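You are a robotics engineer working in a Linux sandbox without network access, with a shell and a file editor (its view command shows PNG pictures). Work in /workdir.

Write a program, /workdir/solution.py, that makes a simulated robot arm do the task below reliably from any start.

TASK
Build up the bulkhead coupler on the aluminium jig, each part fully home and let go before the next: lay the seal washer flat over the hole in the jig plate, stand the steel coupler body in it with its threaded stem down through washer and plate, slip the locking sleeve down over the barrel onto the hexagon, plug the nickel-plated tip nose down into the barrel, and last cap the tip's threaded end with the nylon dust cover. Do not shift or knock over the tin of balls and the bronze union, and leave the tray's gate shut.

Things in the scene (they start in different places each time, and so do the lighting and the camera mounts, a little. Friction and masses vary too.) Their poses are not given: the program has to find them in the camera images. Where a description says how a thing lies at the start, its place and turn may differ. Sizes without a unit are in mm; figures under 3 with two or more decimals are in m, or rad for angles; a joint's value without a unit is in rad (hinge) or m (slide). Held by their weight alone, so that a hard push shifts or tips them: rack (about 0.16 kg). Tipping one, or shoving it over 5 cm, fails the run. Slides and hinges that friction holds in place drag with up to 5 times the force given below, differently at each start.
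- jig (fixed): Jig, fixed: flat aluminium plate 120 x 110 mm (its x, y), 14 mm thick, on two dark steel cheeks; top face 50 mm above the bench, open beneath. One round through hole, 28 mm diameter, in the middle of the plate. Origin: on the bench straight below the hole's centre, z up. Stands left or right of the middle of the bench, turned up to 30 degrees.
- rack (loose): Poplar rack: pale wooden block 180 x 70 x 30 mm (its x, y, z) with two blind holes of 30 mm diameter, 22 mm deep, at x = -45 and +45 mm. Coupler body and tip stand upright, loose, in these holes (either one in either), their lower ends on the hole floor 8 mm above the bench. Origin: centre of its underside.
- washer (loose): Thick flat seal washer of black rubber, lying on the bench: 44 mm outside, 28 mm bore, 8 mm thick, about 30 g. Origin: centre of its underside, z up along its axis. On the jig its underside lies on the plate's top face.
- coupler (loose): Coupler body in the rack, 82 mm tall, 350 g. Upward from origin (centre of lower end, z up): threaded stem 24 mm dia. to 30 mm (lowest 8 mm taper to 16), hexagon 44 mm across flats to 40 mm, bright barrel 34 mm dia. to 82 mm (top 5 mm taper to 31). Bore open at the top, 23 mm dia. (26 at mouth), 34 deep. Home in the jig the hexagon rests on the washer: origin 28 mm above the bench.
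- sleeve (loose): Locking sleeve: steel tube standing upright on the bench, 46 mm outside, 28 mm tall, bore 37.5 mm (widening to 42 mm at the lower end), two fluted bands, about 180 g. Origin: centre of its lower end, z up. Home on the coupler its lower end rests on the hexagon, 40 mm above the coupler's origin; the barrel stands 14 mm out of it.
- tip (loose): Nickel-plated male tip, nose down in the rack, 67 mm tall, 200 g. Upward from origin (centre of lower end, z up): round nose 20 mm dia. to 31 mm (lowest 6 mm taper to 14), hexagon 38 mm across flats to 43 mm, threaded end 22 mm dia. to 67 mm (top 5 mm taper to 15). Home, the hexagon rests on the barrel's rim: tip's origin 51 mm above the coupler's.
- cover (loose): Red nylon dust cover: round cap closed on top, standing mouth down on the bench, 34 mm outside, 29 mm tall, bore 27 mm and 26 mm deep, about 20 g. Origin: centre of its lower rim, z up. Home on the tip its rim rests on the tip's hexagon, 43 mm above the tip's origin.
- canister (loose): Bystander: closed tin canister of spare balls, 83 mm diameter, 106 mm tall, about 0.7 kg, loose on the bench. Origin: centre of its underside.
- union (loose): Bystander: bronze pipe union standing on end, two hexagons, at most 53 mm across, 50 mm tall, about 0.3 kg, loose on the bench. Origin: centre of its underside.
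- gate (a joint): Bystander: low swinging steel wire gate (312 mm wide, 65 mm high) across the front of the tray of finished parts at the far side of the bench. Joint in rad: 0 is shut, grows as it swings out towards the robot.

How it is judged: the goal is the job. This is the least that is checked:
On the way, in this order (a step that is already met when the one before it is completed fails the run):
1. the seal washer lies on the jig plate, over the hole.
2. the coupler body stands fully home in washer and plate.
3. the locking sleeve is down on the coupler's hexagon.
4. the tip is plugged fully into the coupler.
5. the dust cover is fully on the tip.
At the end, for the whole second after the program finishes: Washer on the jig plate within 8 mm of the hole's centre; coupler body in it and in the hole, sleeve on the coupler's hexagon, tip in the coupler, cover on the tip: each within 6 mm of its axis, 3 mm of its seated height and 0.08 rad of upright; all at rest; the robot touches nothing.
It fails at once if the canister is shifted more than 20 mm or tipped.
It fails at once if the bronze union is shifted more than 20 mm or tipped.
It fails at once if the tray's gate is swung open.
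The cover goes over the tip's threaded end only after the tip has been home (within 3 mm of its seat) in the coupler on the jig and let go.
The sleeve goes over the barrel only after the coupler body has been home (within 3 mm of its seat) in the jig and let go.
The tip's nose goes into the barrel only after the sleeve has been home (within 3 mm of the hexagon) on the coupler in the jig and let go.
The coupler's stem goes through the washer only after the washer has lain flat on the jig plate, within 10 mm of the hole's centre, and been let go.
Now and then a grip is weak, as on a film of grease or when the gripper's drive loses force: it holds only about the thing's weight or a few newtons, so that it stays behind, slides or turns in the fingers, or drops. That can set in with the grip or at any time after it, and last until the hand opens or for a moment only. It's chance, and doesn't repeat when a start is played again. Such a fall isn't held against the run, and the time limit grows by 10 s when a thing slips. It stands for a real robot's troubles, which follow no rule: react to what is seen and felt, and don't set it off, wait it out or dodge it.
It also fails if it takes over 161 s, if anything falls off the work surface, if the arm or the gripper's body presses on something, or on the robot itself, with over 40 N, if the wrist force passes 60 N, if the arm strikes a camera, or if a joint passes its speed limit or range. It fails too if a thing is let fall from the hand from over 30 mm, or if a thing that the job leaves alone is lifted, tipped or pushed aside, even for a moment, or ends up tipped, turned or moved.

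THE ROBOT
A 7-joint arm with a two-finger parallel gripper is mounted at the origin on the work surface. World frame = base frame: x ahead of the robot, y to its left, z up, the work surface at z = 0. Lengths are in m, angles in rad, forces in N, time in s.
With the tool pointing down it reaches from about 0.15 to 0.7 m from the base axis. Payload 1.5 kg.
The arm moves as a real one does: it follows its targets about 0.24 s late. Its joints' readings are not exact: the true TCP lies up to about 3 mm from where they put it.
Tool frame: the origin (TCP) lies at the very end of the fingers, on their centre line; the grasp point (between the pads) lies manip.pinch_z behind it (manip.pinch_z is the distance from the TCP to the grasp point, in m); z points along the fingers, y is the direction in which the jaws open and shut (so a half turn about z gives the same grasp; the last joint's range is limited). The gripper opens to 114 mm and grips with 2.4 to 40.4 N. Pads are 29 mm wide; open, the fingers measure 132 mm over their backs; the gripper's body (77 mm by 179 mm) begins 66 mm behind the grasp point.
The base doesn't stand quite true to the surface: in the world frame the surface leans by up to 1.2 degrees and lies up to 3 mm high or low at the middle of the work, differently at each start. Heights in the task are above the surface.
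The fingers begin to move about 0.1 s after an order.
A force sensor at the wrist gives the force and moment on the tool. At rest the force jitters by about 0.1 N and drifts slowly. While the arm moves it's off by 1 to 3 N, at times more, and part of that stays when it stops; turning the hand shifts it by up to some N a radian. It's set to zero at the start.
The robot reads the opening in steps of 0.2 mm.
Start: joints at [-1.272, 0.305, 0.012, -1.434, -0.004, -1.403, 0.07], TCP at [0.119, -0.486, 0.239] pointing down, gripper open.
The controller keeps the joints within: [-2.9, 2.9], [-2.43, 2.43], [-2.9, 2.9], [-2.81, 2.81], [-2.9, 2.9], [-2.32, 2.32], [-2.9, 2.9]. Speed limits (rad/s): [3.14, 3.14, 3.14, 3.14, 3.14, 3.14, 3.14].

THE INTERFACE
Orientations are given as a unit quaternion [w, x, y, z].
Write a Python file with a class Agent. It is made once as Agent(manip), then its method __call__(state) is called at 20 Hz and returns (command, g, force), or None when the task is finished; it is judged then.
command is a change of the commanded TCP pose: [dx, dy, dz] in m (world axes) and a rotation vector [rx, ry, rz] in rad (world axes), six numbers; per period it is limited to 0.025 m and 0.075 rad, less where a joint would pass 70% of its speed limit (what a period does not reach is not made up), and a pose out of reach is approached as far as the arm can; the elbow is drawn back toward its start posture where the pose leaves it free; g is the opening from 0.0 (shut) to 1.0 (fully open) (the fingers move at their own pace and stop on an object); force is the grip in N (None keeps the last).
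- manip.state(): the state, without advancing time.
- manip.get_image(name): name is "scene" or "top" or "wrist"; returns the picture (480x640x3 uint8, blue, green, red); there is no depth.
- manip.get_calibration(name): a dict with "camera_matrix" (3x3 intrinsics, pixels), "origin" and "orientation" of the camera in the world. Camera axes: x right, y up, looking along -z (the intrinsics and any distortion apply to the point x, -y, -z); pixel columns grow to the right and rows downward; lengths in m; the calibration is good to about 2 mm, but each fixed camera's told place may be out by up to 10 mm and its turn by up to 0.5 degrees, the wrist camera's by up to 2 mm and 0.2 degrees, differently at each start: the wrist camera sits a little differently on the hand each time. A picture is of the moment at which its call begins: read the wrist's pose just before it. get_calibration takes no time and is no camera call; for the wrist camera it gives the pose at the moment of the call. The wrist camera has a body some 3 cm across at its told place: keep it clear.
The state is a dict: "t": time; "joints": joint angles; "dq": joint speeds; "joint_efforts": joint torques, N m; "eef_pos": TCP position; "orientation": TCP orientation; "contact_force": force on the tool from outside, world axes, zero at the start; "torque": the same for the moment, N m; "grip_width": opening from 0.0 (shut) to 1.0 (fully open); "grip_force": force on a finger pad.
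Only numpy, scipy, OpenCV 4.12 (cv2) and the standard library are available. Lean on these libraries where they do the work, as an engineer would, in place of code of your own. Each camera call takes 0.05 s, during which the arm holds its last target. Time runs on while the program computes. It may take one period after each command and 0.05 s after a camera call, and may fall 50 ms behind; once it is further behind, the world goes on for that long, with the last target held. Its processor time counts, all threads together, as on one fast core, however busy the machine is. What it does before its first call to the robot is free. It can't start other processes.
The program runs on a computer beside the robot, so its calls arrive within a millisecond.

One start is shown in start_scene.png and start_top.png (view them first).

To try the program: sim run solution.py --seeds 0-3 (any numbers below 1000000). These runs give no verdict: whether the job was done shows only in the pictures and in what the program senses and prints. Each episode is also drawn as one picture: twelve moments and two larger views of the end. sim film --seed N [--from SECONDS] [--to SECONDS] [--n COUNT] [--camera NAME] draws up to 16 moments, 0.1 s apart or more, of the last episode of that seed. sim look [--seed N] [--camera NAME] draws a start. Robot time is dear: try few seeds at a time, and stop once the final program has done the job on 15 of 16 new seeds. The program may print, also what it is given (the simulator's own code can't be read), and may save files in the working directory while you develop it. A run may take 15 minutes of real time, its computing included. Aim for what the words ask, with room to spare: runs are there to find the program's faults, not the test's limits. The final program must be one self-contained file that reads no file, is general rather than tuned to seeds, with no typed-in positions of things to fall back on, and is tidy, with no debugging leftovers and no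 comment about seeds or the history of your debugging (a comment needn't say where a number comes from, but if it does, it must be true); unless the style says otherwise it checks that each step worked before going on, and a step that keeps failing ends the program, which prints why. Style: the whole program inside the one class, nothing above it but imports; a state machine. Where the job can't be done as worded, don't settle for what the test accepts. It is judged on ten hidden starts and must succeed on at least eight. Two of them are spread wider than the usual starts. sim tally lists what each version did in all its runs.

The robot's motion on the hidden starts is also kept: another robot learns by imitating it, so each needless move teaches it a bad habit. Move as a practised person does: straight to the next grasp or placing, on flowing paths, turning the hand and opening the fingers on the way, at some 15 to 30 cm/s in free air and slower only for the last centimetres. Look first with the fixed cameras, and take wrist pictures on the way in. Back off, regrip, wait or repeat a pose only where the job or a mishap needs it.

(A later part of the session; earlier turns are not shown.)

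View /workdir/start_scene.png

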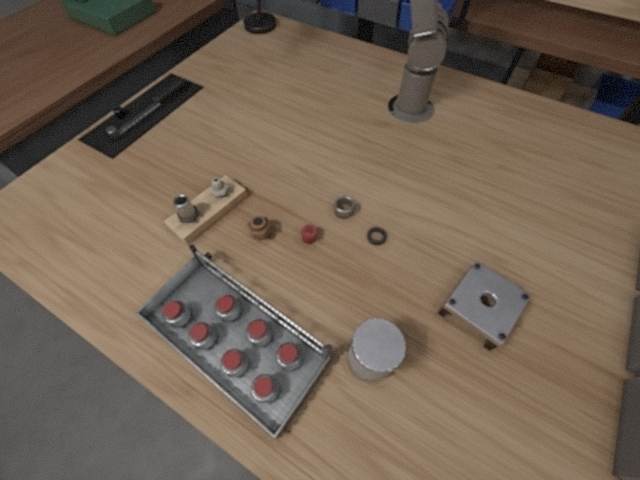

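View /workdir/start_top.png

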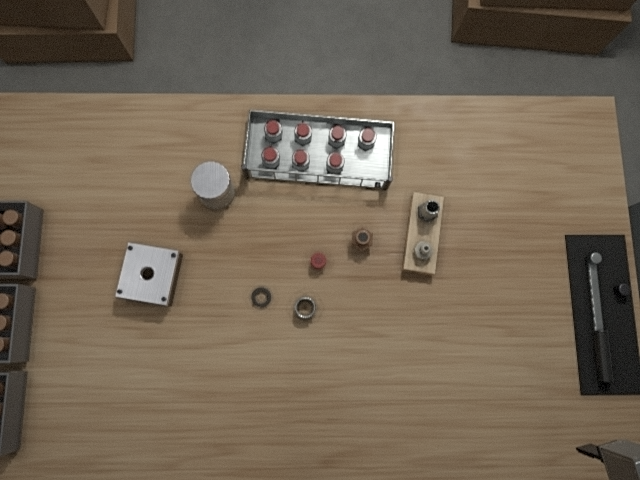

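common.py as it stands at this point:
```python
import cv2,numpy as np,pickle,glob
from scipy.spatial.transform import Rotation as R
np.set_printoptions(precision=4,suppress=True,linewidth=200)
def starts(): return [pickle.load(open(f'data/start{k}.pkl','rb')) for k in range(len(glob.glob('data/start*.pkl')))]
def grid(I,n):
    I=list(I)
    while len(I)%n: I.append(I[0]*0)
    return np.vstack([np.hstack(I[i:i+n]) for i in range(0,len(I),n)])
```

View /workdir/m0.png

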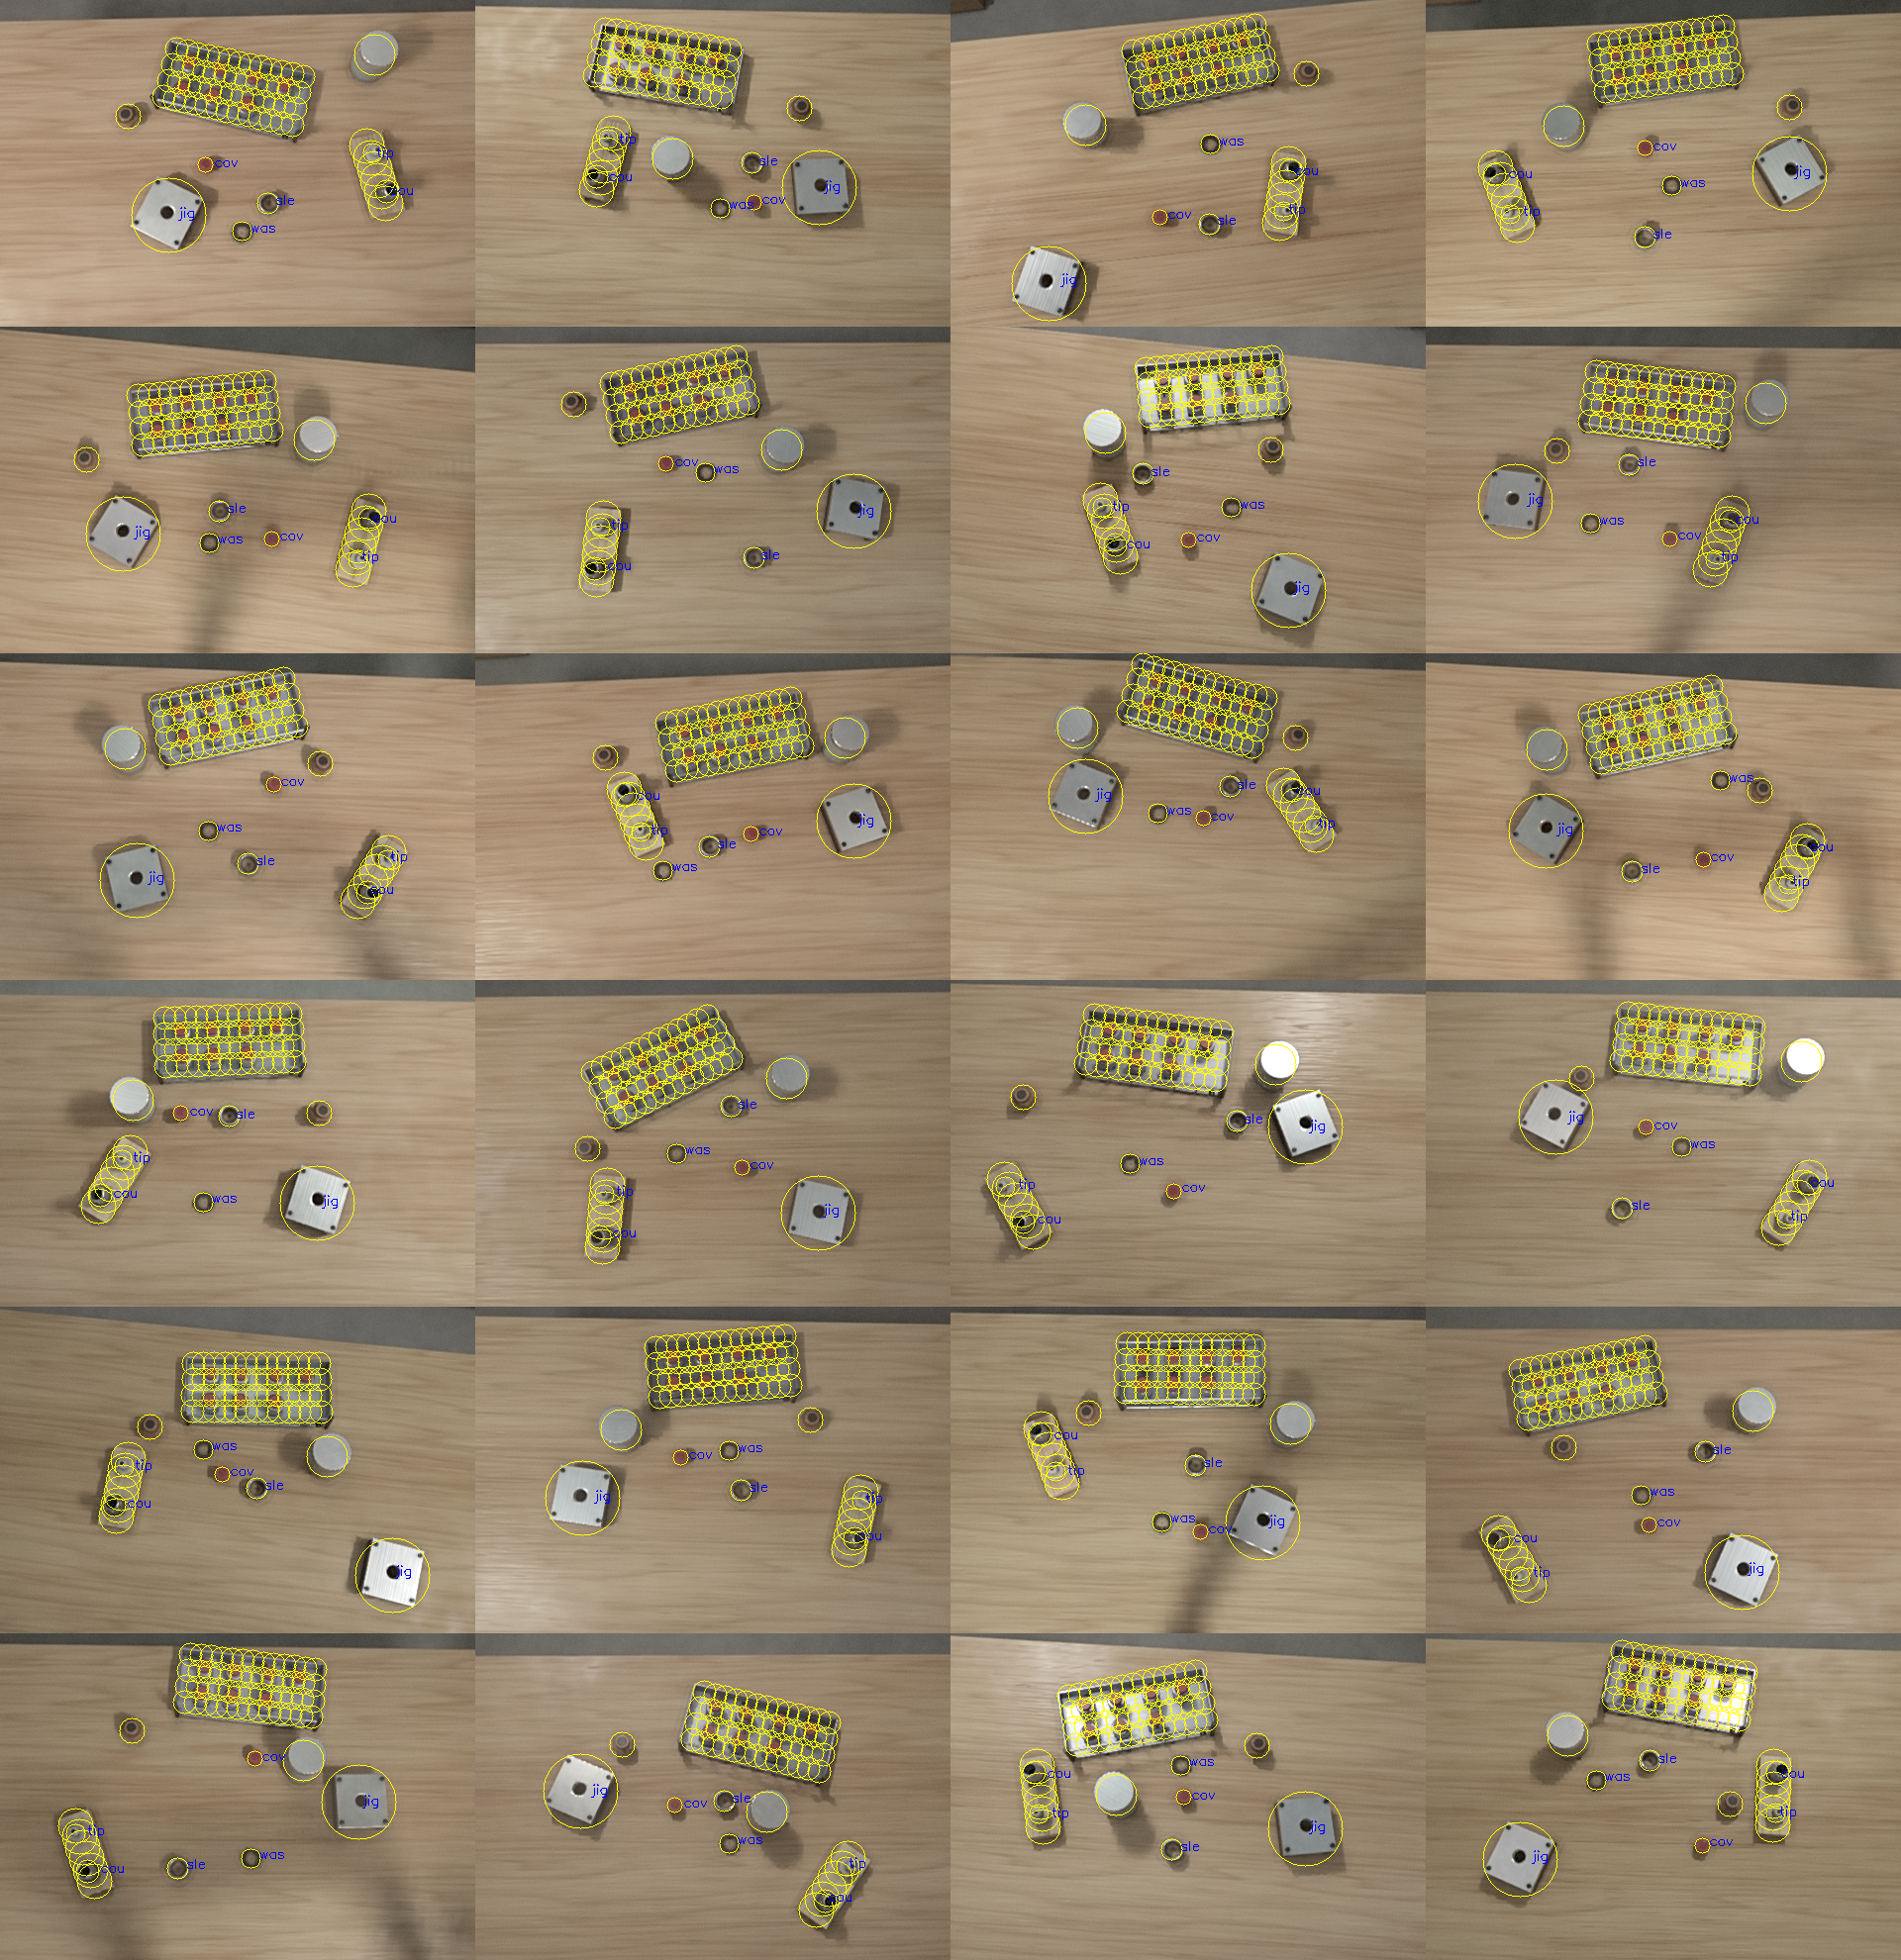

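```bash
cd /workdir; df -h . | tail -1; mkdir -p logs; cat > wrap.py <<'E'

import pickle as _pk, os as _os, time as _time
_Base=Agent
class _M:
    def __init__(s,m,a): s.m=m; s.a=a; s.pinch_z=m.pinch_z
    def state(s): return s.m.state()
    def get_calibration(s,n): return s.m.get_calibration(n)
    def get_image(s,n):
        st=s.m.state();c=s.m.get_calibration(n);im=s.m.get_image(n)
        s.a._w(dict(kind='pic',cam=n,state=st,cal=c,im=im,phase=s.a.phase,step=s.a.step,mount=s.a.mount_error)); return im
class Agent(_Base):
    def __init__(s,m):
        s._id=f"{int(_time.time())%100000}_{_os.urandom(2).hex()}"
        s._f=open(f'logs/{s._id}.pkl','wb'); print('LOG',s._id); s._ph=None; s._line=''
        super().__init__(_M(m,s))
    def _w(s,d): _pk.dump(d,s._f,protocol=5); s._f.flush()
    def measure(s,belief,shape,image,camera,up,search,*a,**k):
        before=belief.at.copy(); r=super().measure(belief,shape,image,camera,up,search,*a,**k)
        name=[n for n,v in s.SHAPES.items() if v is shape][0]
        s._w(dict(kind='meas',t=s.last_picture,name=name,held=up[2]<0,ok=r,q=getattr(s,'quality',None),before=before,after=belief.at.copy(),phase=s.phase,cam=camera)); return r
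    def __call__(s,st):
        r=super().__call__(st)
        s._w(dict(kind='tick',state=st,phase=s.phase,step=s.step,target=None if s.target is None else s.target.copy(),drift=s.drift.copy(),opening=s.opening,held=s.held,things={n:v.at.copy() for n,v in getattr(s,'things',{}).items()}))
        if (s.phase,s.step)!=s._ph:
            s._ph=(s.phase,s.step); s._line+=f" {s.phase}{s.step}@{st['t']:.1f}"
            if s.phase=='release': s._line+=f"({s.short*1e3:.1f})"
        if r is None: print(s._line)
        return r
E
cat > run.sh <<'E'
cat solution.py wrap.py > dev.py; sim run dev.py --seeds $1 | tee -a runs.txt | grep -v "printed:" | sed 's/(forces smoothed.*limit)//'
E
cat >> common.py <<'E'
import re
def load(seed):
    txt=open('runs.txt').read(); i=re.findall(rf'seed {seed}: (?:(?!\nseed ).)*?LOG (\w+)',txt,re.S)[-1]
    f=open(f'logs/{i}.pkl','rb');L=[]
    while True:
        try: L.append(pickle.load(f))
        except Exception: return L
E
cat > show.py <<'E'
from common import *
import sys
L=load(sys.argv[1]);mode=sys.argv[2];t0,t1=(float(sys.argv[3]),float(sys.argv[4])) if len(sys.argv)>4 else (0,999)
mm=lambda v:(np.array(v)*1e3).round(1)
I=[]
for l in L:
    t=l['t'] if 't' in l else l['state']['t']
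    if not t0<=t<=t1: continue
    if l['kind']=='meas' and 'm' in mode: print(f"  M {t:.2f}",l['phase'],l['name'],'held' if l['held'] else '',l['ok'],np.round(l['q'],3),mm(l['after']))
    if l['kind']=='tick' and 't' in mode and l['target'] is not None:
        s=l['state'];print(f"{t:.2f}",l['phase'],mm(s['eef_pos']),mm(l['target'][:3]-s['eef_pos']),l['target'][3:].round(2),'F',s['contact_force'].round(1),'T',s['torque'].round(2),f"w {s['grip_width']*114:.1f} {s['grip_force']:.0f}",'dr',mm(l['drift']))
    if l['kind']=='pic' and 'p' in mode:
        im=l['im'].copy()
        if 'z' in mode and l['cam']=='wrist': im=cv2.resize(im[180:420,215:535],(480,360))
        else: im=cv2.resize(im,(480,360),interpolation=cv2.INTER_AREA)
        cv2.putText(im,f"{t:.2f} {l['phase']}",(5,20),0,.6,(0,255,255),2);I.append(im)
if I:
    I=[I[i] for i in np.unique(np.linspace(0,len(I)-1,16).round().astype(int))];cv2.imwrite('m.png',grid(I,4))
E
sh run.sh 0; python3 show.py 0 m
```

```text
/dev/vda        252G  2.1G   80G   3% /
seed 0: stopped at 26.07 s: the program stopped with an error, or used up its computing time (26.07 s, 0.28 s of it while the program computed)
  peaks : {'wrist_N': 7.22, 'joint_speed': 0.21}
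    Traceback (most recent call last):
      File "/workdir/dev.py", line 620, in __call__
        r=super().__call__(st)
      File "/workdir/dev.py", line 65, in __call__
        next(self.routine)
        ~~~~^^^^^^^^^^^^^^
      File "/workdir/dev.py", line 132, in reach
        self.sight(name, 0.008 if part.views else 0.028)
        ~~~~~~~~~~^^^^^^^^^^^^^^^^^^^^^^^^^^^^^^^^^^^^^^
      File "/workdir/dev.py", line 513, in sight
        view = view or self.wrist_view()
                       ~~~~~~~~~~~~~~~^^
      File "/workdir/dev.py", line 412, in wrist_view
        image = self.manip.get_image("wrist")
      File "/workdir/dev.py", line 608, in get_image
        s.a._w(dict(kind='pic',cam=n,state=st,cal=c,im=im,phase=s.a.phase,step=s.a.step,mount=s.a.mount_error)); return im
        ~~~~~~^^^^^^^^^^^^^^^^^^^^^^^^^^^^^^^^^^^^^^^^^^^^^^^^^^^^^^^^^^^^^^^^^^^^^^^^^^^^^^^^^^^^^^^^^^^^^^^^^
      File "/workdir/dev.py", line 614, in _w
        def _w(s,d): _pk.dump(d,s._f,protocol=5); s._f.flush()
                     ~~~~~~~~^^^^^^^^^^^^^^^^^^^
    OSError: [Errno 27] File too large
    LOG 27084_abbd
seed 0 drawn, picture: /workdir/pics/film_26_0.png
1 run
  M 2.38 reach washer  True [0.75  0.75  1.016] [433.7 -22.2   2.2]
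  M 2.58 reach washer  True [0.732 0.781 1.007] [433.7 -22.6   3. ]
  M 2.77 reach washer  True [0.732 0.719 1.   ] [433.7 -22.8   3.2]
  M 2.98 reach washer  True [0.723 0.594 1.011] [433.8 -23.2   3.9]
  M 3.17 reach washer  True [0.704 0.646 1.001] [433.8 -23.3   4.2]
  M 3.38 reach washer  True [0.663 0.688 0.998] [433.9 -23.4   4.3]
  M 3.58 reach washer  True [0.593 0.656 0.995] [433.9 -23.5   4.3]
  M 4.88 grip washer held True [0.541 0.625 0.995] [ 0.3 -0.3  3.8]
  M 5.08 carry washer held True [0.556 0.583 0.996] [ 0.4 -0.3  3.6]
  M 5.28 carry washer held True [0.6   0.698 0.995] [ 0.3 -0.3  3.8]
  M 5.47 carry washer held True [0.736 0.802 0.994] [ 0.3 -0.3  3.8]
  M 5.67 carry washer held True [0.726 0.812 0.996] [ 0.4 -0.3  3.7]
  M 5.67 carry jig  True [0.677 0.667 1.052] [476.3 134.3   6.7]
  M 5.88 carry washer held True [0.746 0.781 0.994] [ 0.3 -0.2  3.9]
  M 5.88 carry jig  True [0.906 0.667 1.009] [476.4 134.1   7.2]
  M 6.08 carry washer held True [0.692 0.719 0.995] [ 0.4 -0.2  3.8]
  M 6.08 carry jig  True [0.747 0.688 1.   ] [476.4 133.9   7.6]
  M 6.28 carry washer held True [0.725 0.76  0.994] [ 0.3 -0.2  3.8]
  M 6.28 carry jig  True [0.513 0.583 0.985] [476.4 133.8   7.7]
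  M 6.47 carry washer held True [0.653 0.792 0.994] [ 0.3 -0.3  3.8]
  M 6.47 carry jig  True [0.415 0.479 1.016] [476.4 134.    7.4]
  M 7.28 insert washer held True [0.615 0.76  0.996] [ 0.3 -0.3  3.7]
  M 7.58 reach washer  True [0.663 0.75  0.994] [476.5 134.   56.1]
  M 7.72 reach washer  True [0.677 0.812 0.996] [476.5 134.1  56.1]
  M 7.88 reach washer  True [0.679 0.823 0.996] [476.5 134.   56.1]
  M 8.03 reach washer  True [0.694 0.823 0.997] [476.5 134.   56.1]
  M 9.62 reach coupler  True [0.576 0.5   1.022] [ 510.9 -335.7   10.9]
  M 9.82 reach coupler  True [0.587 0.521 0.978] [ 510.1 -336.3    9.6]
  M 10.03 reach coupler  True [0.61  0.656 1.016] [ 509.9 -336.6    9.4]
  M 10.22 reach coupler  True [0.615 0.604 1.013] [ 509.8 -336.8    9.4]
  M 11.38 grip coupler held True [0.573 0.656 1.018] [ 0.7 -0.6 47. ]
  M 11.57 carry coupler held True [0.575 0.656 1.019] [ 0.8 -0.6 46.9]
  M 11.78 carry coupler held True [0.56  0.646 1.018] [ 0.7 -0.7 47.1]
  M 11.97 carry coupler held True [0.562 0.656 1.017] [ 0.7 -0.7 47.1]
  M 12.18 carry coupler held True [0.573 0.625 1.018] [ 0.8 -0.6 47.1]
  M 12.38 carry coupler held True [0.558 0.635 1.016] [ 0.7 -0.6 47.2]
  M 12.57 carry coupler held True [0.577 0.667 1.017] [ 0.7 -0.6 47.1]
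  M 12.78 carry coupler held True [0.584 0.635 1.017] [ 0.7 -0.7 47.2]
  M 12.97 carry coupler held True [0.587 0.635 1.017] [ 0.7 -0.6 47.1]
  M 13.18 carry coupler held True [0.574 0.646 1.019] [ 0.7 -0.7 47. ]
  M 13.38 carry coupler held True [0.581 0.646 1.018] [ 0.8 -0.7 47. ]
  M 13.57 carry coupler held True [0.598 0.667 1.018] [ 0.7 -0.6 47.1]
  M 13.78 carry coupler held True [0.6   0.677 1.018] [ 0.7 -0.6 47. ]
  M 13.97 carry coupler held True [0.588 0.646 1.017] [ 0.7 -0.6 47.1]
  M 14.18 carry coupler held True [0.589 0.688 1.017] [ 0.6 -0.6 47.1]
  M 15.82 insert coupler held True [0.57  0.656 1.017] [ 0.7 -0.5 47. ]
  M 16.12 reach coupler  True [0.614 0.708 1.016] [476.8 133.9  34.8]
  M 16.27 reach coupler  True [0.6   0.615 1.015] [476.8 134.   34.9]
  M 16.43 reach coupler  True [0.612 0.677 1.014] [476.8 134.   34.9]
  M 16.57 reach coupler  True [0.638 0.708 1.014] [476.9 134.   35. ]
  M 16.73 reach coupler  True [0.637 0.667 1.013] [476.8 134.   35. ]
  M 17.32 reach sleeve  True [0.659 0.552 1.01 ] [494.4 -87.2   1.4]
  M 17.52 reach sleeve  True [0.657 0.542 1.002] [494.4 -86.9   1.9]
  M 17.73 reach sleeve  True [0.721 0.573 1.005] [494.5 -86.6   2.5]
  M 17.93 reach sleeve  True [0.748 0.625 1.004] [494.5 -86.5   2.8]
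  M 18.12 reach sleeve  True [0.734 0.604 1.006] [494.5 -86.4   3. ]
  M 18.32 reach sleeve  True [0.71  0.635 1.003] [494.5 -86.3   3.2]
  M 19.23 grip sleeve held True [0.671 0.646 1.003] [ 0.1 -0.3  5. ]
  M 19.43 carry sleeve held True [0.671 0.667 1.004] [ 0.1 -0.3  5. ]
  M 19.62 carry sleeve held True [0.664 0.604 1.002] [ 0.  -0.3  5.1]
  M 19.82 carry sleeve held True [0.695 0.667 1.008] [ 0.3 -0.2  4.7]
  M 20.02 carry sleeve held True [0.686 0.646 1.008] [ 0.3 -0.3  4.6]
  M 20.23 carry sleeve held True [0.7   0.615 1.008] [ 0.3 -0.2  4.6]
  M 20.43 carry sleeve held True [0.67  0.615 1.008] [ 0.3 -0.3  4.6]
  M 20.62 carry sleeve held True [0.641 0.573 1.008] [ 0.3 -0.3  4.6]
  M 20.82 carry sleeve held True [0.649 0.594 1.007] [ 0.3 -0.2  4.7]
  M 21.02 carry sleeve held True [0.625 0.625 1.007] [ 0.3 -0.3  4.8]
  M 22.98 insert sleeve held True [0.447 0.542 1.009] [ 0.3 -0.2  4.4]
  M 23.27 reach sleeve  True [0.478 0.562 1.008] [477.1 134.2  73.8]
  M 23.43 reach sleeve  True [0.471 0.51  1.004] [477.2 134.2  73.8]
  M 23.57 reach sleeve  True [0.476 0.49  1.007] [477.2 134.2  73.9]
  M 23.73 reach sleeve  True [0.455 0.479 1.005] [477.2 134.2  73.9]
  M 25.43 reach tip  True [0.945 1.    1.007] [ 597.2 -317.5    8.9]
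  M 25.62 reach tip  True [0.924 0.896 1.011] [ 597.2 -317.1    9.8]
  M 25.82 reach tip  True [0.931 0.917 1.005] [ 597.1 -317.1    9.9]
```

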